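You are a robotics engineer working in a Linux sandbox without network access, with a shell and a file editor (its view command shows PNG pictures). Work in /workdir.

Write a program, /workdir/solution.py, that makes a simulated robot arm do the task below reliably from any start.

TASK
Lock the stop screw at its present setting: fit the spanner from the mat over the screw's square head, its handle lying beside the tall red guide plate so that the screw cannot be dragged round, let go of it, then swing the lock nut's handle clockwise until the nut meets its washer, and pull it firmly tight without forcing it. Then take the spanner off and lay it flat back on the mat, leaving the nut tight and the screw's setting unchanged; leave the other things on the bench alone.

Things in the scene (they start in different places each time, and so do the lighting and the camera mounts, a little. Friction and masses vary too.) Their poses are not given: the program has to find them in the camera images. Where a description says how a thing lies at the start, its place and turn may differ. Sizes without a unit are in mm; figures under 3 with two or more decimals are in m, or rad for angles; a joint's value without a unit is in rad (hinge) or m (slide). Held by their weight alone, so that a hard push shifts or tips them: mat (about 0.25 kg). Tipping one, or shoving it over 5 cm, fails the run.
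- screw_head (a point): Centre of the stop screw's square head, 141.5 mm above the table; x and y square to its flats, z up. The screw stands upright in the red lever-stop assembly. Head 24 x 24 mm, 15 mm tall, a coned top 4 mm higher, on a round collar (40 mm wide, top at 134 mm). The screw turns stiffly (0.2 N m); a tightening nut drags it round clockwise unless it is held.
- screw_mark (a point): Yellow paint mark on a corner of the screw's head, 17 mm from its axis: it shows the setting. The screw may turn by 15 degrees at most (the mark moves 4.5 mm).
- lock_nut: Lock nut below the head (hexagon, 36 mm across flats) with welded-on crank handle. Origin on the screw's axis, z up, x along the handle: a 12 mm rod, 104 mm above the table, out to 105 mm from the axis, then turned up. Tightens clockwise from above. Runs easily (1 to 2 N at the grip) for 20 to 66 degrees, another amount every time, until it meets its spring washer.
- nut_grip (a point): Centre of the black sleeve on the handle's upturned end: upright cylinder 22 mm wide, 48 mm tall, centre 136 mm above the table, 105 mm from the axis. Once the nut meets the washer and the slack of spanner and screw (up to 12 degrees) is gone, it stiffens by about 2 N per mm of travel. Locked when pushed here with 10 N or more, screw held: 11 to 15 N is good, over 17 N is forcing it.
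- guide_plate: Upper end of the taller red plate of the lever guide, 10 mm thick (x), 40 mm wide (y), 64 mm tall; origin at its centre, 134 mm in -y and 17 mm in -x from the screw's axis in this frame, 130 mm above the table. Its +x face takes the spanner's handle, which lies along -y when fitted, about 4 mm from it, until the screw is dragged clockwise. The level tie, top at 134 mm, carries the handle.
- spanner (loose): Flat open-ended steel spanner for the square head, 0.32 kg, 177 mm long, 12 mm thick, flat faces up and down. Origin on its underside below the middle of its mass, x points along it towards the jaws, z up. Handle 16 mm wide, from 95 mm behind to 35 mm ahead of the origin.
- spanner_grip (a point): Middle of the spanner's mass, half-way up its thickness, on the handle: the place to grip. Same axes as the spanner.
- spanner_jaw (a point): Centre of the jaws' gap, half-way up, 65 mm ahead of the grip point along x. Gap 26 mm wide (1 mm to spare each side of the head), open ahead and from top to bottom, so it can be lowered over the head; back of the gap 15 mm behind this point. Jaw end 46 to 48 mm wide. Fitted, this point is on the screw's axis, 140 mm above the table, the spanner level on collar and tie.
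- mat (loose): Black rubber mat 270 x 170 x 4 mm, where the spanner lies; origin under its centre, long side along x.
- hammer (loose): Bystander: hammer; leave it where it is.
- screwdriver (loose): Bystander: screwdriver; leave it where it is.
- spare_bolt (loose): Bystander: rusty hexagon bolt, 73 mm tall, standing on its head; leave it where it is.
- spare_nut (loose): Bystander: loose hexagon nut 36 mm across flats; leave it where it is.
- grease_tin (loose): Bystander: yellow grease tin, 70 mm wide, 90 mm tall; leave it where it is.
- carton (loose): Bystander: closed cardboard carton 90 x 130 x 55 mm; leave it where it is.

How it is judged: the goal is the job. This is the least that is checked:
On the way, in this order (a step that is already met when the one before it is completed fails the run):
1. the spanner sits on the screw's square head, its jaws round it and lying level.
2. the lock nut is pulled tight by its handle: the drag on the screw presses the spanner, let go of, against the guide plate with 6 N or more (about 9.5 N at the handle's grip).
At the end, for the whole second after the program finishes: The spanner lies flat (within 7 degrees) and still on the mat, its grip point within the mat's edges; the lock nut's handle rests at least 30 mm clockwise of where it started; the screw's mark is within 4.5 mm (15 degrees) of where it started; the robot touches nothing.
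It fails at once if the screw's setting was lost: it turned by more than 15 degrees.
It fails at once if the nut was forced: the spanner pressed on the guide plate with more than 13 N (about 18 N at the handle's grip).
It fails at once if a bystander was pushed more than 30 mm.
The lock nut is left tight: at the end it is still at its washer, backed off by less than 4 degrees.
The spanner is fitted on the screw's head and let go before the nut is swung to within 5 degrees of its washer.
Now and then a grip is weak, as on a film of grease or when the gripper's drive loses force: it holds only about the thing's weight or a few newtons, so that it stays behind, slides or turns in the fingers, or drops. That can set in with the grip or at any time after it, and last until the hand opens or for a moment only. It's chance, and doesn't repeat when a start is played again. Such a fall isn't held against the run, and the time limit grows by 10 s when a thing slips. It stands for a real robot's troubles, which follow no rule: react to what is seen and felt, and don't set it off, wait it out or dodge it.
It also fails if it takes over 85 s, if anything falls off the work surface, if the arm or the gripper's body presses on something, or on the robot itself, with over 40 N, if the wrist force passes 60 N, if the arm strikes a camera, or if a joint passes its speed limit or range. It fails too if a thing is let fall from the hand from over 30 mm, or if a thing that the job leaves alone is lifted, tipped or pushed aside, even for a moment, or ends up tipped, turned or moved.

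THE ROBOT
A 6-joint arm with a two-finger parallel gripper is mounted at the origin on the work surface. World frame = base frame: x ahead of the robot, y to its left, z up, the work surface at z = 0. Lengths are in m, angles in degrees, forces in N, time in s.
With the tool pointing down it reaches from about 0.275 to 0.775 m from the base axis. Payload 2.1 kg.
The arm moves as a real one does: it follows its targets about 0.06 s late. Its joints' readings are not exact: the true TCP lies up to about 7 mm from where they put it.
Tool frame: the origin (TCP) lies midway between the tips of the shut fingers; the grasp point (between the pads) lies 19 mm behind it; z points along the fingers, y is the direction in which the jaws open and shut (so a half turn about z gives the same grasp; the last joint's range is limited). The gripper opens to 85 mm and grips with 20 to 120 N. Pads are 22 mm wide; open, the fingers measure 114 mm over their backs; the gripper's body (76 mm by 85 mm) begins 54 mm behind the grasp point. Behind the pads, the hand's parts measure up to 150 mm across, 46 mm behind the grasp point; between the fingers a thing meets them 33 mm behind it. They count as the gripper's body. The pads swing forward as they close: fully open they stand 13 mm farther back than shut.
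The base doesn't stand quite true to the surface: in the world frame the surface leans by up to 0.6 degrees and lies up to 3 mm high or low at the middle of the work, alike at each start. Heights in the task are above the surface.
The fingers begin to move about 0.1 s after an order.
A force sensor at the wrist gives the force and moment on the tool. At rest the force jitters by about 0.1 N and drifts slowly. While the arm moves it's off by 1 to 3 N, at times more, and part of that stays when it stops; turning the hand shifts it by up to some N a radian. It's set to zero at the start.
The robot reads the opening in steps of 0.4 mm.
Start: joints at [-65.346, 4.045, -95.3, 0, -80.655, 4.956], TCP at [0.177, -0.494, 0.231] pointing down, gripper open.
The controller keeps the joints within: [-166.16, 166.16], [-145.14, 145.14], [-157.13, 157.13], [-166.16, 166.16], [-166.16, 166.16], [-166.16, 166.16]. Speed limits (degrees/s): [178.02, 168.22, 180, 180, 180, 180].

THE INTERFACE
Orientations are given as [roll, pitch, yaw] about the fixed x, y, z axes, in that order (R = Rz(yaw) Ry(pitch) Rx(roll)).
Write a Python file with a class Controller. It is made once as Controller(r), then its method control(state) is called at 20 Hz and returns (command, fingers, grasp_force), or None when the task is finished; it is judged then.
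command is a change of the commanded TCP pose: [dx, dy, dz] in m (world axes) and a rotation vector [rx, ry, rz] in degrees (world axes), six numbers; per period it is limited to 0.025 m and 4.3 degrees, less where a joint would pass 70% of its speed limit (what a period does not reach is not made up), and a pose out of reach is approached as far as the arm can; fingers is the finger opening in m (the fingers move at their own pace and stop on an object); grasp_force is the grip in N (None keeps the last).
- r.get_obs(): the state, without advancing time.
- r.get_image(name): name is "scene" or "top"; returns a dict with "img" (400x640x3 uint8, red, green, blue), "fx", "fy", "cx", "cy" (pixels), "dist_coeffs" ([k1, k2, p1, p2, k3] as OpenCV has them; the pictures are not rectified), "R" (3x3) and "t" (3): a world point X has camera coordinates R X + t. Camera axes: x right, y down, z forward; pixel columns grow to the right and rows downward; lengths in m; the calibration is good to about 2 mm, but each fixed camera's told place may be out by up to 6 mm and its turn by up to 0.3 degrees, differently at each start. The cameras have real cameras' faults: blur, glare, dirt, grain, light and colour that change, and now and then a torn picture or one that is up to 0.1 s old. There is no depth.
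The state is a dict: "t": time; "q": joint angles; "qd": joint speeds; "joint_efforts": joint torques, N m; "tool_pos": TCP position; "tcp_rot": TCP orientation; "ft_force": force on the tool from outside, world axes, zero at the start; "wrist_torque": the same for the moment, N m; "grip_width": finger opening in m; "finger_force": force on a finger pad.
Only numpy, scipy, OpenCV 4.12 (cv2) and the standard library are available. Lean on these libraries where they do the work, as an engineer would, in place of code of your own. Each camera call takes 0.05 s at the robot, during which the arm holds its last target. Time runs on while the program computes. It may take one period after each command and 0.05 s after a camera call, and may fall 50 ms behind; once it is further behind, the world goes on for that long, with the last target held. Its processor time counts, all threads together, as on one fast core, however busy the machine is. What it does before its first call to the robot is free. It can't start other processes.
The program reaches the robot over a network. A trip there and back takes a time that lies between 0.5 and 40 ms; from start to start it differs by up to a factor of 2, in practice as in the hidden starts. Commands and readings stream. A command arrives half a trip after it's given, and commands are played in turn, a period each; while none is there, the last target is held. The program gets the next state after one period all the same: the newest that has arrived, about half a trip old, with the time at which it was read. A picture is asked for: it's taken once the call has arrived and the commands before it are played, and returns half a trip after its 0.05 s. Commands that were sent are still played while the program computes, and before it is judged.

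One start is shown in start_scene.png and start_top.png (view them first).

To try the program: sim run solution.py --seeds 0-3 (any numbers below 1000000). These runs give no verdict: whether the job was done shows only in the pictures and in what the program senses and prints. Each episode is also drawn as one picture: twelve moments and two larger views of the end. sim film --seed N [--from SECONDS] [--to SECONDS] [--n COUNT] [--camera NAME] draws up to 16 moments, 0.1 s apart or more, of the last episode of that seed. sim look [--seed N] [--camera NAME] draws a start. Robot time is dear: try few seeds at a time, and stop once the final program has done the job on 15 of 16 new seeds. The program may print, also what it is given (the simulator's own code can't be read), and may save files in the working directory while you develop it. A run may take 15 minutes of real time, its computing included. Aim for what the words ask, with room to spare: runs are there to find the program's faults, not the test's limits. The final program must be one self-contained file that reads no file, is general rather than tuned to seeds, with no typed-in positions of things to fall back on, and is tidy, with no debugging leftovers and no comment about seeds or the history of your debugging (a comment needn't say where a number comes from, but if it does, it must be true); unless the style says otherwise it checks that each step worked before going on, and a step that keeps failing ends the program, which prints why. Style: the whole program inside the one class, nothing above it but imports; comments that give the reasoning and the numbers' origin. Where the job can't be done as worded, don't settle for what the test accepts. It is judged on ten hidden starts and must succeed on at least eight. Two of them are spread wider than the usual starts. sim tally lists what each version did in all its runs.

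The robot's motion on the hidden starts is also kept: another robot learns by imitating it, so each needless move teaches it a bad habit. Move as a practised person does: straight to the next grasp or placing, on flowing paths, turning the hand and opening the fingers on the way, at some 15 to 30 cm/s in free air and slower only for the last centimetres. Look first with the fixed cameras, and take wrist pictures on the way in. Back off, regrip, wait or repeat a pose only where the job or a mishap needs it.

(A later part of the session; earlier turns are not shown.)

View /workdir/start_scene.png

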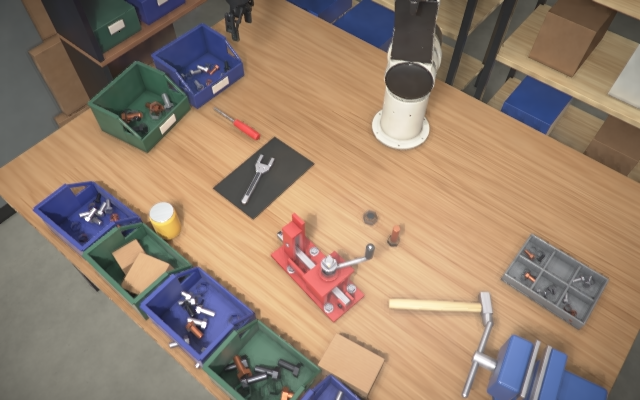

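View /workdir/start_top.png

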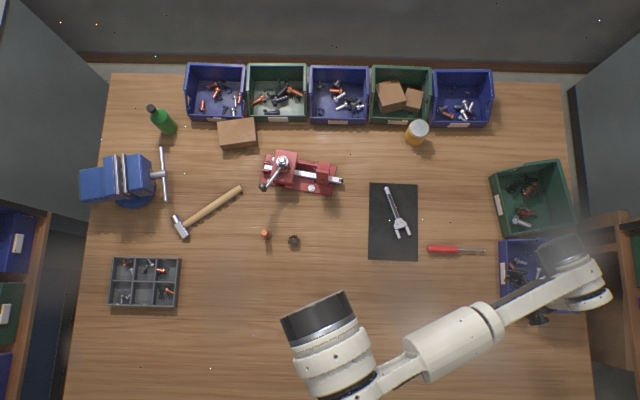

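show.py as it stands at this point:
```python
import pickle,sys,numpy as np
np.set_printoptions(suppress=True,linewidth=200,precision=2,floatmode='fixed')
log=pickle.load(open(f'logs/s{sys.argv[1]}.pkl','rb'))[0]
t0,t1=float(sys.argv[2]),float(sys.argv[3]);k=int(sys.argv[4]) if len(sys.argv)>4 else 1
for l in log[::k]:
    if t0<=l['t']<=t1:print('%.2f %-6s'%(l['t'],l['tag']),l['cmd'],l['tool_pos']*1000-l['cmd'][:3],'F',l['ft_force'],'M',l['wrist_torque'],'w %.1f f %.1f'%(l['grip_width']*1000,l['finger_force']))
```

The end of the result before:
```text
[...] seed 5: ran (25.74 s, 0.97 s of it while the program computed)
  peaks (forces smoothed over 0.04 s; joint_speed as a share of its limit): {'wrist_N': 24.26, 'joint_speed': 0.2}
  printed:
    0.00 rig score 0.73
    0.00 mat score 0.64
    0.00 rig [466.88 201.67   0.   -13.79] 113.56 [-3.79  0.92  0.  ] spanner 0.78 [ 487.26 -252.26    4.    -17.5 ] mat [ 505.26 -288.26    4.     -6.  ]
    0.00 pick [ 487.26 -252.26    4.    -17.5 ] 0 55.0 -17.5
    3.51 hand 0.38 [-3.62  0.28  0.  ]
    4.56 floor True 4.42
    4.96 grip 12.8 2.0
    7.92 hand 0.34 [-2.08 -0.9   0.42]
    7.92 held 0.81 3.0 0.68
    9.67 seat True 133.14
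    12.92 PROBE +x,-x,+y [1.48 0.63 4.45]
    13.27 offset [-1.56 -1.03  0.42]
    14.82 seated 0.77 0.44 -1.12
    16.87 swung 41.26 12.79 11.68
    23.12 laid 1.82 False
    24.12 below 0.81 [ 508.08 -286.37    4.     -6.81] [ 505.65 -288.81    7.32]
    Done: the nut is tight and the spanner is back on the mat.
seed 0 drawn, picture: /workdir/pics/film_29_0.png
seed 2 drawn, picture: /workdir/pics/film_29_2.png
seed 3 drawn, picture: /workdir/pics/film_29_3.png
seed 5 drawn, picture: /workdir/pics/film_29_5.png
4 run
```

```bash
cd /workdir; python3 show.py 2 14.3 20.8; python3 show.py 5 18.7 20.9;  python3 show.py 5 22.5 23.5
```

View /workdir/pics/film_29_2.png

```text
14.32 tighten.hop.move [493.22  73.91 143.40 120.66] [-0.15 -0.16  2.93] F [-3.72  1.80 -0.86] M [-0.03 -0.02  0.04] w 43.8 f 0.0
14.38 tighten [493.22  73.91 142.39 120.66] [-0.25 -0.25  1.14] F [-3.79  1.31 -0.71] M [-0.03 -0.02  0.04] w 43.8 f 0.0
14.47 tighten [493.85  74.28 142.39 120.66] [-0.70 -0.73 -0.09] F [-4.12  1.43  0.03] M [-0.02 -0.03  0.05] w 43.8 f 0.0
14.53 tighten [495.12  75.01 142.39 120.66] [-1.57 -1.36  0.14] F [-4.71  1.39 -0.24] M [-0.02 -0.02  0.04] w 43.8 f 0.0
14.57 tighten [497.05  76.08 142.39 120.66] [-2.11 -1.95  0.63] F [-4.72  1.47  0.20] M [-0.04 -0.01  0.05] w 43.8 f 0.0
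14.62 tighten [499.65  77.43 142.39 120.66] [-2.49 -2.28  1.03] F [-4.59  1.50  0.33] M [-0.02 -0.02  0.05] w 43.8 f 0.0
14.68 tighten [502.96  79.02 142.39 120.66] [-2.92 -2.40  1.15] F [-4.28  1.67  0.30] M [-0.03 -0.01  0.05] w 43.8 f 0.0
14.72 tighten [506.31  80.49 142.39 118.66] [-3.05 -2.18  1.00] F [-5.83  1.48  0.70] M [-0.05  0.20  0.04] w 43.8 f 0.5
14.78 tighten [509.72  81.84 142.39 116.66] [-3.27 -1.91  0.62] F [-5.88  1.55  1.44] M [-0.09  0.24  0.05] w 43.8 f 0.7
14.82 tighten [513.17  83.07 142.39 114.66] [-3.28 -1.69  0.26] F [-5.40  1.01  0.96] M [-0.16  0.18  0.05] w 43.8 f 0.7
14.88 tighten [516.66  84.18 142.39 112.66] [-3.37 -1.53  0.03] F [-5.24  0.84  0.77] M [-0.20  0.19  0.04] w 43.8 f 0.7
14.93 tighten [520.19  85.17 142.39 110.66] [-3.44 -1.42 -0.04] F [-5.92  0.97  1.07] M [-0.24  0.17  0.04] w 43.8 f 0.7
14.97 tighten [523.75  86.04 142.39 108.66] [-3.46 -1.29 -0.03] F [-5.80  0.62  1.01] M [-0.19  0.17  0.04] w 43.8 f 0.7
15.03 tighten [527.34  86.78 142.39 106.66] [-3.49 -1.15 -0.02] F [-5.46  0.39  0.85] M [-0.20  0.15  0.07] w 43.8 f 0.6
15.07 tighten [530.96  87.40 142.39 104.66] [-3.56 -0.86 -0.04] F [-4.91  0.61  0.62] M [-0.24  0.15  0.07] w 43.8 f 0.6
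15.12 tighten [534.59  87.88 142.39 102.66] [-3.62 -0.51 -0.07] F [-5.00  1.25  0.87] M [-0.24  0.14  0.05] w 43.8 f 0.6
15.18 tighten [538.23  88.25 142.39 100.66] [-3.68 -0.24 -0.09] F [-5.40  1.60  0.23] M [-0.23  0.16  0.05] w 43.8 f 0.6
15.22 tighten [541.89  88.48 142.39  98.66] [-3.72 -0.04 -0.11] F [-4.67  1.40  0.50] M [-0.21  0.16  0.07] w 43.8 f 0.6
15.28 tighten [545.56  88.59 142.39  96.66] [-3.74  0.12 -0.12] F [-5.48  1.15  0.41] M [-0.25  0.16  0.06] w 43.8 f 0.6
15.32 tighten [549.22  88.56 142.39  94.66] [-3.75  0.25 -0.15] F [-5.25  1.65  0.99] M [-0.24  0.20  0.04] w 43.8 f 0.6
15.38 tighten [552.88  88.41 142.39  92.66] [-3.75  0.38 -0.15] F [-5.27  2.01  0.84] M [-0.22  0.22  0.07] w 43.8 f 0.6
15.43 tighten [556.54  88.14 142.39  90.66] [-3.74  0.52 -0.16] F [-4.66  1.55  0.58] M [-0.24  0.21  0.06] w 43.8 f 0.6
15.47 tighten [560.18  87.73 142.39  88.66] [-3.73  0.65 -0.17] F [-5.36  1.05  1.04] M [-0.20  0.19  0.07] w 43.8 f 0.6
15.53 tighten [563.81  87.20 142.39  86.66] [-3.71  0.80 -0.17] F [-5.12  0.95  0.32] M [-0.20  0.23  0.06] w 43.8 f 0.6
15.57 tighten [567.41  86.54 142.39  84.66] [-3.69  0.94 -0.18] F [-5.01  1.93  0.93] M [-0.19  0.22  0.06] w 43.8 f 0.6
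15.62 tighten [570.99  85.76 142.39  82.66] [-3.76  1.07 -0.20] F [-6.74  1.85  1.06] M [-0.15  0.61  0.07] w 43.8 f 1.7
15.68 tighten [572.95  85.28 142.39  81.56] [-2.34  0.84 -0.28] F [-4.72  3.47  1.27] M [0.03 0.33 0.02] w 43.8 f 1.0
15.72 tighten [575.60  84.56 142.39  80.06] [-2.37  0.99 -0.51] F [-4.95  3.55  2.09] M [0.09 0.37 0.02] w 43.8 f 1.1
15.78 tighten [578.93  83.55 142.39  78.16] [-3.45  1.34 -0.46] F [-6.19  2.57  1.50] M [-0.14  0.55  0.05] w 43.8 f 1.4
15.82 tighten [580.85  82.91 142.39  77.06] [-2.73  1.07 -0.30] F [-6.17  1.92  1.25] M [-0.24  0.51  0.05] w 43.8 f 1.3
15.88 tighten [582.75  82.24 142.39  75.96] [-2.03  0.96 -0.38] F [-5.92  2.89  1.75] M [-0.04  0.55  0.03] w 43.8 f 1.5
15.93 tighten [584.63  81.53 142.39  74.86] [-2.28  1.03 -0.53] F [-7.85  4.33  2.41] M [0.17 0.96 0.03] w 43.8 f 2.6
15.97 tighten [585.74  81.09 142.39  74.22] [-2.01  0.92 -0.63] F [-9.30  4.08  2.33] M [0.23 1.23 0.04] w 43.8 f 3.4
16.02 tighten [586.65  80.73 142.39  73.68] [-1.85  0.88 -0.75] F [-10.50   4.52   2.85] M [0.31 1.44 0.04] w 43.8 f 4.0
16.07 tighten [587.41  80.41 142.39  73.23] [-1.92  0.88 -0.83] F [-11.52   4.90   2.80] M [0.32 1.59 0.04] w 43.8 f 4.3
16.12 tighten [588.07  80.13 142.39  72.84] [-2.01  0.91 -0.83] F [-12.24   4.64   2.58] M [0.29 1.70 0.05] w 43.8 f 4.6
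16.18 tighten [588.66  79.87 142.39  72.49] [-2.10  0.89 -0.79] F [-13.09   4.63   2.46] M [0.31 1.87 0.06] w 43.8 f 5.0
16.23 tighten [589.16  79.66 142.39  72.19] [-2.13  0.90 -0.77] F [-13.20   4.43   2.53] M [0.27 1.92 0.07] w 43.8 f 5.1
16.27 tighten [589.62  79.45 142.39  71.92] [-2.18  0.91 -0.80] F [-13.75   4.55   2.52] M [0.32 2.01 0.05] w 43.8 f 5.4
16.32 tighten [590.01  79.28 142.39  71.69] [-2.22  0.91 -0.84] F [-13.99   4.96   2.71] M [0.35 2.12 0.04] w 43.8 f 5.7
16.38 tighten [590.33  79.13 142.39  71.49] [-2.23  0.93 -0.87] F [-14.32   4.91   2.55] M [0.36 2.17 0.06] w 43.8 f 5.8
16.43 tighten [590.62  79.00 142.39  71.32] [-2.25  0.93 -0.88] F [-14.68   5.16   2.70] M [0.37 2.24 0.07] w 43.8 f 6.0
16.48 tighten [590.86  78.89 142.39  71.17] [-2.29  0.95 -0.92] F [-15.02   5.14   2.57] M [0.39 2.30 0.07] w 43.8 f 6.2
16.52 tighten [591.06  78.79 142.39  71.05] [-2.25  0.94 -0.90] F [-15.05   5.08   2.68] M [0.41 2.30 0.07] w 43.8 f 6.2
16.57 tighten [591.26  78.70 142.39  70.93] [-2.29  0.93 -0.93] F [-15.22   5.29   2.82] M [0.42 2.32 0.07] w 43.8 f 6.3
16.62 tighten.wait [591.43  78.62 142.39  70.83] [-2.31  0.95 -0.94] F [-15.60   5.44   2.63] M [0.41 2.37 0.07] w 43.8 f 6.4
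16.68 tighten.wait [591.43  78.62 142.39  70.83] [-2.20  0.90 -0.94] F [-15.80   5.42   2.87] M [0.44 2.41 0.07] w 43.8 f 6.5
16.73 tighten.wait [591.43  78.62 142.39  70.83] [-2.15  0.87 -0.97] F [-15.70   5.49   2.86] M [0.46 2.39 0.06] w 43.8 f 6.5
16.77 tighten.wait [591.43  78.62 142.39  70.83] [-2.16  0.88 -0.98] F [-15.64   5.49   2.84] M [0.45 2.39 0.07] w 43.8 f 6.5
16.82 tighten.move [591.43  78.62 142.39  70.83] [-2.16  0.90 -0.98] F [-15.77   5.51   2.90] M [0.46 2.39 0.05] w 43.8 f 6.5
16.88 tighten.move [590.61  78.95 142.39  71.31] [-1.33  0.56 -0.98] F [-15.61   5.76   3.18] M [0.52 2.35 0.04] w 43.8 f 6.5
16.93 tighten.move [588.95  79.61 142.39  72.28] [ 0.02  0.07 -1.00] F [-12.90   7.48   4.53] M [ 0.87  1.88 -0.03] w 43.8 f 5.5
16.98 tighten.move [586.47  80.59 142.39  73.74] [ 1.67 -0.40 -1.09] F [-9.81  7.84  4.64] M [ 0.95  1.42 -0.03] w 43.8 f 4.4
17.02 tighten.move [583.83  81.64 142.39  75.30] [ 2.60 -0.58 -1.05] F [-6.63  5.75  3.94] M [ 0.53  0.88 -0.03] w 43.8 f 2.6
17.07 tighten.move [581.82  82.44 142.39  76.48] [ 2.36 -0.53 -0.84] F [-4.27  3.32  1.23] M [-0.03  0.29  0.03] w 43.8 f 0.8
17.12 tighten.move [580.44  82.99 142.39  77.29] [ 1.87 -0.39 -0.48] F [-3.38  3.24 -0.37] M [-0.03 -0.01  0.03] w 43.8 f 0.0
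17.18 tighten.move [579.67  83.29 142.39  77.74] [ 1.23 -0.08 -0.09] F [-3.71  2.66 -0.00] M [-0.01 -0.01  0.03] w 43.8 f 0.0
17.23 take_off.hop.move [579.52  83.35 142.39  77.83] [0.60 0.12 0.17] F [-3.27  3.13 -0.08] M [-0.02  0.00  0.03] w 43.8 f 0.0
17.27 take_off.hop.move [579.51  83.33 144.26  77.83] [ 0.40  0.19 -1.50] F [-3.17  2.91 -0.28] M [-0.03 -0.01  0.04] w 43.8 f 0.0
17.32 take_off.hop.move [579.44  83.14 148.01  77.81] [ 0.04  0.22 -4.51] F [-2.85  3.08 -0.76] M [-0.02 -0.04  0.02] w 43.8 f 0.0
17.38 take_off.hop.move [579.19  82.45 153.58  77.77] [-0.53  0.67 -7.48] F [-3.20  3.70 -1.02] M [-0.01 -0.01  0.03] w 38.0 f 0.0
17.43 take_off.hop.move [578.55  80.71 160.83  77.65] [-0.32  1.91 -9.62] F [-3.19  3.58 -1.40] M [-0.00 -0.02  0.02] w 36.1 f 0.1
17.48 take_off.hop.move [577.21  77.06 169.30  77.40] [  0.61   4.12 -10.66] F [-3.02  2.89 -1.42] M [ 0.03 -0.07  0.02] w 36.1 f 0.0
17.52 take_off.hop.move [574.85  70.62 178.04  76.96] [  2.08   7.33 -10.45] F [-3.01  4.31 -0.15] M [ 0.05 -0.05  0.03] w 36.1 f 0.0
17.57 take_off.hop.move [571.31  60.97 185.84  76.30] [ 3.81 11.07 -8.78] F [-2.09  4.52 -0.33] M [ 0.06 -0.06  0.03] w 36.1 f 0.0
17.62 take_off.hop.move [567.02  49.26 191.53  75.50] [ 5.57 13.86 -5.37] F [-2.61  3.53  1.68] M [ 0.05 -0.05  0.03] w 36.1 f 0.0
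17.68 take_off.hop.move [562.48  36.86 195.14  74.65] [ 6.51 14.71 -1.85] F [-3.22  3.31  0.85] M [ 0.03 -0.05  0.02] w 36.1 f 0.0
17.73 take_off.hop.move [557.82  24.17 197.23  73.78] [ 6.72 14.49  0.69] F [-2.96  2.54  0.28] M [-0.03 -0.02  0.02] w 36.1 f 0.0
17.77 take_off.hop.move [553.13  11.36 198.22  72.91] [ 6.63 14.04  2.27] F [-3.28  2.57 -0.38] M [-0.02 -0.01  0.00] w 36.1 f 0.0
17.82 take_off.hop.move [548.42  -1.48 198.34  72.03] [ 6.46 13.66  3.20] F [-2.25  3.28  0.62] M [-0.02 -0.05  0.04] w 36.1 f 0.0
17.88 take_off.hop.move [543.72 -14.30 197.61  71.15] [ 6.01 13.39  3.97] F [-3.19  3.43  0.38] M [-0.02 -0.01  0.03] w 36.1 f 0.0
17.93 take_off.hop.move [539.06 -27.03 195.76  70.28] [ 5.85 13.16  4.99] F [-3.54  2.75  0.38] M [-0.03 -0.02  0.04] w 36.1 f 0.0
17.98 take_off.hop.move [534.49 -39.49 192.41  69.43] [ 5.85 12.83  6.57] F [-3.82  3.04  0.87] M [-0.06 -0.01  0.02] w 36.1 f 0.0
18.02 take_off.hop.move [530.14 -51.35 187.08  68.62] [ 5.77 12.15  8.80] F [-3.44  1.94  1.37] M [-0.02 -0.01  0.02] w 36.1 f 0.0
18.07 take_off.hop.move [526.58 -61.07 180.02  67.96] [ 5.16  9.88 11.02] F [-3.03  2.77  1.43] M [-0.07 -0.01  0.02] w 36.1 f 0.0
18.12 take_off.hop.move [523.97 -68.19 171.86  67.47] [ 4.09  6.60 12.54] F [-2.87  2.34  0.83] M [-0.09  0.01  0.03] w 36.1 f 0.0
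18.18 take_off.hop.move [522.26 -72.84 163.48  67.15] [ 2.90  3.35 12.98] F [-2.14  1.39  0.41] M [-0.12 -0.01  0.03] w 36.1 f 0.0
18.23 take_off.hop.move [521.27 -75.56 155.70  66.97] [ 1.89  0.86 12.42] F [-2.26  1.93 -0.13] M [-0.09 -0.00  0.02] w 36.1 f 0.0
18.27 take_off.hop.move [520.74 -76.99 149.01  66.87] [ 1.17 -0.59 10.99] F [-2.48  2.67 -0.00] M [-0.07 -0.01  0.02] w 36.1 f 0.0
18.32 take_off.hop.move [520.50 -77.66 143.64  66.82] [ 0.75 -1.13  8.91] F [-2.27  2.63  0.07] M [-0.05 -0.03  0.03] w 36.1 f 0.0
18.38 take_off.hop.move [520.40 -77.91 139.67  66.81] [ 0.46 -1.01  6.52] F [-2.52  2.99 -0.24] M [-0.01 -0.02  0.02] w 36.1 f 0.0
18.43 take_off.hop.move [520.38 -77.98 137.11  66.80] [ 0.20 -0.83  4.17] F [-2.77  3.06 -0.15] M [-0.03 -0.03  0.02] w 36.1 f 0.0
18.48 take_off.hop.move [520.38 -77.99 135.92  66.80] [ 0.04 -0.60  2.11] F [-2.49  3.29 -0.60] M [-0.01 -0.03  0.01] w 36.1 f 0.0
18.52 take_off.close_ge [520.38 -77.99 135.89  66.80] [ 0.01 -0.36  0.55] F [-2.66  3.36 -0.91] M [-0.02 -0.02  0.02] w 36.1 f 0.0
18.57 take_off.close_ge [520.38 -77.99 135.89  66.80] [ 0.13 -0.18  0.35] F [-2.58  3.15  0.18] M [-0.04 -0.04  0.03] w 36.1 f 0.0
18.62 take_off.close_ge [520.38 -78.01 135.89  66.81] [ 0.17 -0.09  0.33] F [-2.57  2.97  0.23] M [-0.02 -0.04  0.01] w 36.1 f 0.0
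18.68 take_off.close_ge [520.39 -78.04 135.89  66.80] [ 0.20 -0.04  0.34] F [-2.70  2.91  0.06] M [-0.04 -0.02  0.01] w 30.7 f 0.0
18.73 take_off.close_ge [520.39 -78.07 135.89  66.80] [ 0.22 -0.00  0.32] F [-2.69  3.05  0.02] M [-0.04 -0.02  0.02] w 24.8 f 0.0
18.77 take_off.close_ge [520.38 -78.10 135.89  66.80] [0.24 0.02 0.35] F [-2.70  3.13  0.09] M [-0.03 -0.03  0.03] w 22.5 f 0.0
18.82 take_off.close_ge [520.38 -78.12 135.89  66.81] [0.28 0.03 0.40] F [-2.65  3.04  0.04] M [-0.03 -0.02  0.02] w 21.0 f 0.0
18.88 take_off.close_ge [520.38 -78.14 135.89  66.81] [0.30 0.05 0.46] F [-2.75  3.03  0.04] M [-0.03 -0.02  0.02] w 19.4 f 0.0
18.93 take_off.close_ge [520.38 -78.17 135.89  66.81] [-0.19  0.24  0.42] F [-7.09  5.59  3.17] M [ 0.44  0.82 -0.02] w 18.2 f 2.5
18.98 take_off.close_ge [520.02 -77.99 135.89  66.79] [-0.26  0.20  0.42] F [-9.37  7.30  5.60] M [0.75 1.28 0.02] w 16.7 f 3.9
19.02 take_off.close_ge [519.48 -77.68 135.89  66.79] [ 0.06 -0.04  0.50] F [-7.53  6.04  4.46] M [0.55 0.91 0.05] w 15.5 f 18.4
19.07 take_off.close_ge [519.09 -77.46 135.89  66.81] [ 0.41 -0.22  0.50] F [-4.60  2.46  3.06] M [-0.11  0.35  0.05] w 15.5 f 19.8
19.12 take_off.close_ge.close [518.94 -77.53 135.89  66.83] [ 0.52 -0.12  0.52] F [-2.62  2.51  0.70] M [-0.10  0.02  0.04] w 15.5 f 19.6
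19.18 take_off.ease_up [518.94 -77.53 135.89  66.83] [ 0.51 -0.12  0.89] F [-4.24  3.98 -2.50] M [0.12 0.29 0.00] w 12.8 f 97.9
19.23 take_off.ease_up [518.81 -77.48 136.49  66.82] [ 0.59 -0.17  0.26] F [-2.01  4.35  2.88] M [ 0.23 -0.08 -0.00] w 12.8 f 98.5
19.27 take_off.ease_up [518.87 -77.41 137.69  66.81] [ 0.46 -0.23 -0.89] F [-2.18  4.24 -3.61] M [ 0.23 -0.07 -0.06] w 12.8 f 97.9
19.32 take_off.ease_up [518.90 -77.34 139.49  66.76] [ 0.09 -0.18 -2.40] F [ 1.53  4.40 -7.29] M [ 0.14 -0.86 -0.17] w 12.8 f 97.9
19.38 take_off.ease_up [519.24 -77.25 141.89  66.65] [-0.28 -0.19 -3.84] F [  5.54   3.34 -15.10] M [-0.29 -1.48 -0.09] w 12.8 f 97.9
19.43 take_off.ease_up [519.90 -77.25 142.89  66.59] [-0.92 -0.13 -3.14] F [  3.80   2.34 -18.08] M [-0.70 -1.05 -0.07] w 12.4 f 97.9
19.48 take_off.ease_up [520.41 -77.34 143.89  66.54] [-1.39 -0.02 -2.77] F [  0.95   2.82 -18.81] M [-0.78 -0.43 -0.04] w 12.4 f 97.9
19.52 take_off.ease_up [520.70 -77.38 144.89  66.50] [-1.64  0.04 -2.70] F [ -0.74   3.32 -19.17] M [-0.73 -0.08 -0.01] w 12.4 f 97.9
19.57 take_off.ease_up [520.86 -77.38 145.89  66.48] [-1.78  0.04 -2.72] F [ -2.58   3.45 -18.82] M [-0.77  0.26 -0.01] w 12.4 f 97.9
19.62 take_off.ease_up [520.86 -77.38 146.89  66.46] [-1.76  0.02 -2.78] F [ -4.14   3.63 -18.14] M [-0.73  0.56  0.03] w 12.4 f 98.0
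19.68 take_off.ease_up [520.75 -77.35 147.89  66.47] [-1.61  0.00 -2.85] F [ -5.24   3.99 -17.03] M [-0.63  0.78  0.02] w 12.4 f 98.2
19.73 take_off.ease_up [520.54 -77.30 148.89  66.47] [-1.34 -0.05 -2.68] F [ -5.94   3.78 -15.65] M [-0.59  0.87  0.06] w 12.4 f 98.3
19.77 take_off.ease_up [520.28 -77.27 149.89  66.50] [-0.96 -0.09 -2.26] F [ -6.13   4.07 -13.95] M [-0.44  0.91  0.12] w 12.4 f 98.5
19.82 take_off.ease_up [520.00 -77.21 150.89  66.56] [-0.56 -0.14 -1.68] F [ -6.53   4.16 -11.11] M [-0.28  0.89  0.17] w 12.4 f 98.9
19.88 take_off.ease_up [519.69 -77.15 151.89  66.66] [-0.03 -0.17 -1.00] F [-6.64  4.34 -7.59] M [-0.05  0.80  0.22] w 12.4 f 99.3
19.93 take_off.ease_up [519.37 -77.07 153.49  66.78] [ 0.82 -0.26 -0.76] F [-3.01  2.95 -3.48] M [-0.04 -0.05  0.02] w 12.4 f 99.9
19.98 take_off.ease_up [519.34 -77.10 155.69  66.78] [ 1.29 -0.28 -0.85] F [-2.50  2.80 -3.42] M [-0.05 -0.05  0.01] w 12.4 f 100.0
20.02 take_off.ease_up [519.36 -77.15 158.49  66.78] [ 1.00 -0.23 -1.37] F [-2.88  2.98 -3.29] M [-0.06 -0.01  0.01] w 12.4 f 100.0
20.07 lay_down [519.34 -77.18 161.89  66.78] [ 0.81 -0.18 -2.18] F [-2.78  2.79 -3.45] M [-0.03 -0.02  0.02] w 12.4 f 100.0
20.12 lay_down [519.14 -77.91 167.01  66.55] [ 0.78  0.57 -4.12] F [-2.56  3.04 -4.10] M [-0.02 -0.03  0.01] w 12.4 f 100.0
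20.18 lay_down [518.32 -80.83 172.61  65.63] [ 1.09  3.10 -5.40] F [-2.23  4.11 -4.08] M [ 0.06 -0.01  0.02] w 12.4 f 100.0
20.23 lay_down [516.89 -85.96 177.33  64.01] [ 1.93  6.10 -4.73] F [-1.93  4.77 -3.66] M [ 0.08 -0.02  0.03] w 12.4 f 100.0
20.27 lay_down [514.97 -92.82 181.02  61.84] [ 2.93  8.39 -3.06] F [-1.99  4.52 -3.00] M [ 0.07 -0.07  0.02] w 12.4 f 100.0
20.32 lay_down [ 512.64 -101.17  183.84   59.21] [ 3.68  9.98 -1.50] F [-1.75  3.33 -2.28] M [ 0.04 -0.06  0.02] w 12.4 f 100.0
20.38 lay_down [ 510.05 -110.46  185.84   56.29] [ 4.03 10.87 -0.33] F [-1.93  3.79 -3.19] M [ 0.03 -0.04  0.03] w 12.4 f 100.0
20.43 lay_down [ 507.44 -119.80  187.11   53.34] [ 3.99 10.77  0.54] F [-2.66  3.10 -2.63] M [-0.03 -0.03  0.01] w 12.4 f 100.0
20.48 lay_down [ 504.83 -129.17  187.88   50.39] [ 3.82 10.34  1.07] F [-1.93  3.75 -2.73] M [-0.06 -0.00  0.01] w 12.4 f 100.0
20.52 lay_down [ 502.21 -138.55  188.28   47.43] [3.69 9.99 1.43] F [-2.86  3.38 -3.82] M [-0.06 -0.01 -0.01] w 12.4 f 100.0
20.57 lay_down [ 499.59 -147.93  188.39   44.48] [3.57 9.81 1.63] F [-2.46  3.36 -4.23] M [-0.05  0.01  0.01] w 12.4 f 100.0
20.62 lay_down [ 496.97 -157.31  188.39   41.52] [3.48 9.73 1.73] F [-2.30  3.93 -3.72] M [-0.06 -0.00  0.02] w 12.4 f 100.0
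20.68 lay_down [ 494.35 -166.70  188.39   38.56] [3.47 9.71 1.97] F [-1.61  3.93 -3.26] M [-0.04  0.01 -0.01] w 12.4 f 100.0
20.73 lay_down [ 491.73 -176.08  188.39   35.61] [3.49 9.68 2.19] F [-1.15  3.84 -3.30] M [-0.03 -0.01  0.00] w 12.4 f 99.9
20.77 lay_down [ 489.11 -185.46  188.39   32.65] [3.51 9.67 2.31] F [-1.28  3.75 -3.27] M [-0.06 -0.01 -0.01] w 12.4 f 99.9
18.72 take_off.close_ge [447.60 136.01 135.92  74.72] [ 0.26 -0.01  0.28] F [ 0.04 -6.84  0.01] M [-0.42 -0.00  0.25] w 30.7 f 0.0
18.77 take_off.close_ge [447.56 136.01 135.92  74.72] [0.34 0.02 0.39] F [ 0.13 -6.86  0.19] M [-0.42 -0.02  0.26] w 24.8 f 0.0
18.82 take_off.close_ge [447.53 136.01 135.92  74.72] [0.36 0.01 0.46] F [ 0.19 -6.84  0.00] M [-0.42 -0.01  0.27] w 22.5 f 0.0
18.87 take_off.close_ge [447.51 136.00 135.92  74.73] [ 0.31 -0.01  0.44] F [ 0.20 -6.90  0.05] M [-0.43 -0.01  0.27] w 21.0 f 0.0
18.92 take_off.close_ge [447.49 136.00 135.92  74.74] [ 0.25 -0.05  0.42] F [ 0.17 -6.90  0.07] M [-0.41 -0.02  0.27] w 19.4 f 0.0
18.97 take_off.close_ge [447.46 135.99 135.92  74.74] [ 0.21 -0.07  0.38] F [ 0.17 -6.81  0.03] M [-0.42 -0.01  0.27] w 18.2 f 0.0
19.02 take_off.close_ge [447.44 135.99 135.92  74.75] [ 0.00 -0.04  0.34] F [-4.15 -4.86  3.01] M [-0.08  0.80  0.27] w 16.7 f 2.2
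19.07 take_off.close_ge [447.07 136.15 135.92  74.76] [ 0.14 -0.12  0.42] F [-2.42 -6.68  2.10] M [-0.37  0.50  0.27] w 15.5 f 17.9
19.12 take_off.close_ge [446.84 136.16 135.92  74.77] [ 0.35 -0.13  0.43] F [-0.53 -7.59  3.01] M [-0.55  0.15  0.26] w 15.1 f 20.3
19.17 take_off.close_ge.close [446.75 136.10 135.92  74.77] [ 0.40 -0.05  0.43] F [ 0.37 -7.38  1.41] M [-0.52 -0.03  0.24] w 15.1 f 20.1
19.22 take_off.ease_up [446.75 136.10 135.92  74.77] [ 0.40 -0.05  0.75] F [-0.92 -7.27  1.28] M [-0.50  0.28  0.23] w 12.4 f 97.6
19.27 take_off.ease_up [446.64 136.06 136.52  74.76] [ 0.50 -0.03  0.16] F [ 0.77 -6.11  2.12] M [-0.29 -0.07  0.24] w 12.4 f 98.1
19.32 take_off.ease_up [446.67 136.11 137.72  74.75] [ 0.39 -0.07 -0.97] F [ 0.28 -4.67 -4.25] M [-0.02 -0.03  0.19] w 12.4 f 97.9
19.37 take_off.ease_up [446.65 136.29 139.52  74.70] [ 0.32 -0.23 -2.47] F [ 6.56 -3.95 -9.92] M [ 0.04 -1.20  0.18] w 12.4 f 97.9
19.42 take_off.ease_up [447.14 136.51 140.52  74.66] [-0.19 -0.40 -2.55] F [  8.45  -4.82 -14.21] M [-0.27 -1.55  0.23] w 12.4 f 97.9
19.47 take_off.ease_up [447.77 136.67 141.52  74.64] [-0.79 -0.49 -2.44] F [  6.28  -4.57 -15.82] M [-0.47 -1.11  0.24] w 12.4 f 97.9
19.52 take_off.ease_up [448.24 136.85 142.52  74.64] [-1.21 -0.64 -2.33] F [  3.54  -5.17 -16.13] M [-0.69 -0.52  0.27] w 12.4 f 97.9
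19.57 take_off.ease_up [448.48 136.98 143.52  74.64] [-1.41 -0.75 -2.37] F [  1.92  -5.15 -16.47] M [-0.80 -0.18  0.26] w 12.4 f 97.9
19.62 take_off.ease_up [448.60 137.12 144.52  74.64] [-1.51 -0.88 -2.42] F [  0.27  -5.62 -16.25] M [-1.00  0.14  0.26] w 12.4 f 97.9
19.67 take_off.ease_up [448.58 137.21 145.52  74.64] [-1.49 -0.97 -2.51] F [ -0.66  -6.73 -15.89] M [-1.17  0.34  0.26] w 12.4 f 97.9
19.72 take_off.ease_up [448.49 137.22 146.52  74.64] [-1.38 -0.91 -2.61] F [ -1.48  -7.17 -15.42] M [-1.23  0.46  0.27] w 12.4 f 98.0
19.77 take_off.ease_up [448.33 137.19 147.52  74.66] [-1.17 -0.80 -2.50] F [ -2.23  -6.70 -14.34] M [-1.12  0.65  0.29] w 12.4 f 98.1
19.82 take_off.ease_up [448.11 137.20 148.52  74.68] [-0.86 -0.69 -2.15] F [ -2.67  -6.85 -12.70] M [-1.03  0.72  0.31] w 12.4 f 98.3
19.87 take_off.ease_up [447.86 137.20 149.52  74.71] [-0.48 -0.53 -1.66] F [ -3.11  -6.81 -10.63] M [-0.91  0.72  0.35] w 12.4 f 98.5
19.92 take_off.ease_up [447.57 137.20 150.52  74.77] [-0.03 -0.34 -1.13] F [-2.60 -6.93 -8.78] M [-0.75  0.65  0.38] w 12.4 f 98.8
19.97 take_off.ease_up [447.33 137.19 152.12  74.84] [ 0.39 -0.13 -1.16] F [-2.02 -6.61 -6.04] M [-0.50  0.43  0.37] w 12.4 f 99.2
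20.02 take_off.ease_up [447.13 137.21 154.32  74.91] [ 0.88  0.06 -1.43] F [ 0.30 -6.95 -3.73] M [-0.40 -0.01  0.25] w 12.4 f 99.5
20.07 take_off.ease_up [447.11 137.20 157.12  74.91] [ 0.91  0.13 -1.83] F [-0.07 -7.06 -3.89] M [-0.45 -0.03  0.26] w 12.4 f 99.5
20.12 take_off.ease_up [447.07 137.18 160.52  74.91] [ 0.75  0.07 -2.44] F [-0.15 -7.20 -3.77] M [-0.45 -0.01  0.26] w 12.4 f 99.5
20.17 lay_down [447.02 137.14 164.52  74.91] [ 0.63  0.03 -3.20] F [ 0.32 -7.16 -4.07] M [-0.44 -0.02  0.26] w 12.4 f 99.5
20.22 lay_down [447.07 136.78 170.37  74.85] [ 0.33  0.30 -5.16] F [ 0.32 -6.93 -4.47] M [-0.46 -0.03  0.26] w 12.4 f 99.5
20.27 lay_down [447.33 134.81 177.72  74.47] [-0.29  1.94 -7.26] F [ 0.13 -6.46 -4.58] M [-0.39 -0.01  0.28] w 12.4 f 99.5
20.32 lay_down [448.05 129.38 184.66  73.44] [-0.93  5.85 -7.32] F [-0.18 -5.31 -4.04] M [-0.29  0.04  0.28] w 12.4 f 99.5
20.37 lay_down [449.26 120.30 188.12  71.72] [-1.08 10.66 -3.50] F [-0.07 -4.72 -2.13] M [-0.21  0.02  0.27] w 12.4 f 99.5
20.42 lay_down [450.74 109.14 188.42  69.60] [-0.62 13.87  1.32] F [ 0.08 -5.04 -2.29] M [-0.25 -0.00  0.26] w 12.4 f 99.6
20.47 lay_down [452.29  97.45 188.42  67.38] [-0.07 14.65  3.37] F [ 0.06 -5.34 -2.12] M [-0.35 -0.01  0.24] w 12.4 f 99.6
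20.52 lay_down [453.85  85.76 188.42  65.16] [-0.03 13.95  3.39] F [ 0.23 -5.85 -3.11] M [-0.43  0.01  0.27] w 12.4 f 99.6
20.57 lay_down [455.40  74.07 188.42  62.95] [-0.32 13.09  2.82] F [-0.38 -6.60 -2.72] M [-0.43  0.02  0.25] w 12.4 f 99.6
20.62 lay_down [456.96  62.38 188.42  60.73] [-0.44 12.55  2.45] F [-0.54 -6.36 -4.05] M [-0.44  0.05  0.24] w 12.4 f 99.6
20.67 lay_down [458.51  50.69 188.42  58.51] [-0.45 12.31  2.30] F [-1.02 -7.32 -3.87] M [-0.42  0.06  0.22] w 12.4 f 99.6
20.72 lay_down [460.07  38.99 188.42  56.29] [-0.56 12.20  2.28] F [-0.89 -7.62 -4.00] M [-0.43  0.05  0.26] w 12.4 f 99.6
20.77 lay_down [461.62  27.30 188.42  54.07] [-0.86 12.10  2.21] F [-0.85 -6.80 -4.79] M [-0.41  0.07  0.26] w 12.4 f 99.6
20.82 lay_down [463.17  15.61 188.42  51.85] [-1.05 12.04  2.22] F [-1.70 -7.15 -5.01] M [-0.42  0.07  0.26] w 12.4 f 99.6
20.87 lay_down [464.73   3.92 188.42  49.64] [-1.10 12.02  2.31] F [-0.31 -5.96 -2.81] M [-0.42  0.07  0.24] w 12.4 f 99.5
22.52 lay_down [ 503.67 -289.04   24.04   -5.95] [ 0.34 -0.83  8.62] F [-2.44 -3.92 -4.53] M [-0.20  0.15  0.14] w 12.4 f 99.5
22.57 lay_down [ 503.69 -289.20   18.83   -5.98] [ 0.41 -0.85  6.96] F [-2.04 -3.70 -4.15] M [-0.20  0.16  0.15] w 12.4 f 99.5
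22.62 lay_down [ 503.70 -289.26   15.05   -6.00] [ 0.39 -0.76  5.29] F [-2.47 -3.01 -4.03] M [-0.17  0.15  0.13] w 12.4 f 99.5
22.67 lay_down [ 503.70 -289.28   12.68   -6.00] [ 0.28 -0.69  3.65] F [-2.24 -2.63 -4.20] M [-0.19  0.14  0.13] w 12.4 f 99.5
22.72 lay_down.touch [ 503.70 -289.29   11.92   -6.00] [ 0.14 -0.63  1.84] F [-2.37 -2.85 -4.09] M [-0.17  0.16  0.13] w 12.4 f 99.5
22.77 lay_down.touch [ 503.70 -289.29   11.12   -6.00] [ 0.12 -0.63  1.56] F [-2.28 -2.83 -3.75] M [-0.16  0.17  0.13] w 12.4 f 99.5
22.82 lay_down.touch [ 503.70 -289.29   10.32   -6.00] [ 0.40 -0.75  2.04] F [-2.34 -2.91 -3.36] M [-0.18  0.16  0.12] w 12.4 f 99.5
22.87 lay_down.touch [ 503.70 -289.29    9.52   -6.00] [ 0.71 -0.88  2.54] F [-2.31 -3.13 -3.19] M [-0.19  0.15  0.13] w 12.4 f 99.5
22.92 lay_down.touch [ 503.70 -289.29    8.72   -6.00] [ 0.81 -0.90  2.71] F [-2.36 -2.83 -3.16] M [-0.19  0.15  0.14] w 12.4 f 99.5
22.97 lay_down.touch [ 503.70 -289.29    7.92   -6.00] [ 0.72 -0.79  2.53] F [-2.35 -2.90 -3.49] M [-0.18  0.15  0.14] w 12.4 f 99.5
23.02 lay_down.touch [ 503.70 -289.29    7.12   -6.00] [ 0.54 -0.63  2.19] F [-2.15 -2.92 -3.62] M [-0.19  0.15  0.16] w 12.4 f 99.5
23.07 lay_down.touch [ 503.70 -289.29    6.32   -6.00] [ 0.40 -0.52  1.86] F [-2.07 -3.21 -3.27] M [-0.23  0.10  0.09] w 12.4 f 99.6
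23.12 lay_down.let_go.wait [ 503.70 -289.29    5.52   -6.00] [ 0.39 -0.55  2.22] F [-8.60  0.38 28.96] M [0.49 1.23 0.11] w 12.4 f 103.7
23.17 lay_down.let_go.wait [ 503.70 -289.29    5.52   -6.00] [ 0.39 -0.54  2.24] F [-9.97  0.43 23.10] M [0.54 1.53 0.12] w 12.4 f 103.0
23.22 lay_down.let_go.wait [ 503.70 -289.29    5.52   -6.00] [ 0.40 -0.54  2.23] F [-10.06   0.64  23.25] M [0.54 1.52 0.11] w 12.4 f 103.0
23.27 lay_down.move [ 503.70 -289.29    5.52   -6.00] [ 0.79 -0.69  1.81] F [-2.37 -3.19  0.45] M [-0.21  0.13  0.15] w 18.6 f 0.0
23.32 lay_down.move [ 503.70 -289.29    7.40   -6.00] [ 0.76 -0.65 -0.46] F [-2.50 -2.84 -0.50] M [-0.20  0.15  0.14] w 26.0 f 0.0
23.37 lay_down.move [ 503.70 -289.29   11.15   -6.00] [ 0.16 -0.34 -3.81] F [-2.35 -3.25 -0.68] M [-0.21  0.14  0.14] w 33.4 f 0.0
23.42 lay_down.move [ 503.70 -289.29   16.77   -6.00] [-0.97  0.20 -7.30] F [-2.05 -3.06 -0.79] M [-0.21  0.13  0.12] w 40.7 f 0.0
23.47 lay_down.move [ 503.70 -289.29   24.27   -6.00] [ -1.69   0.55 -10.08] F [-2.29 -2.63 -1.03] M [-0.20  0.15  0.15] w 43.8 f 0.0
```

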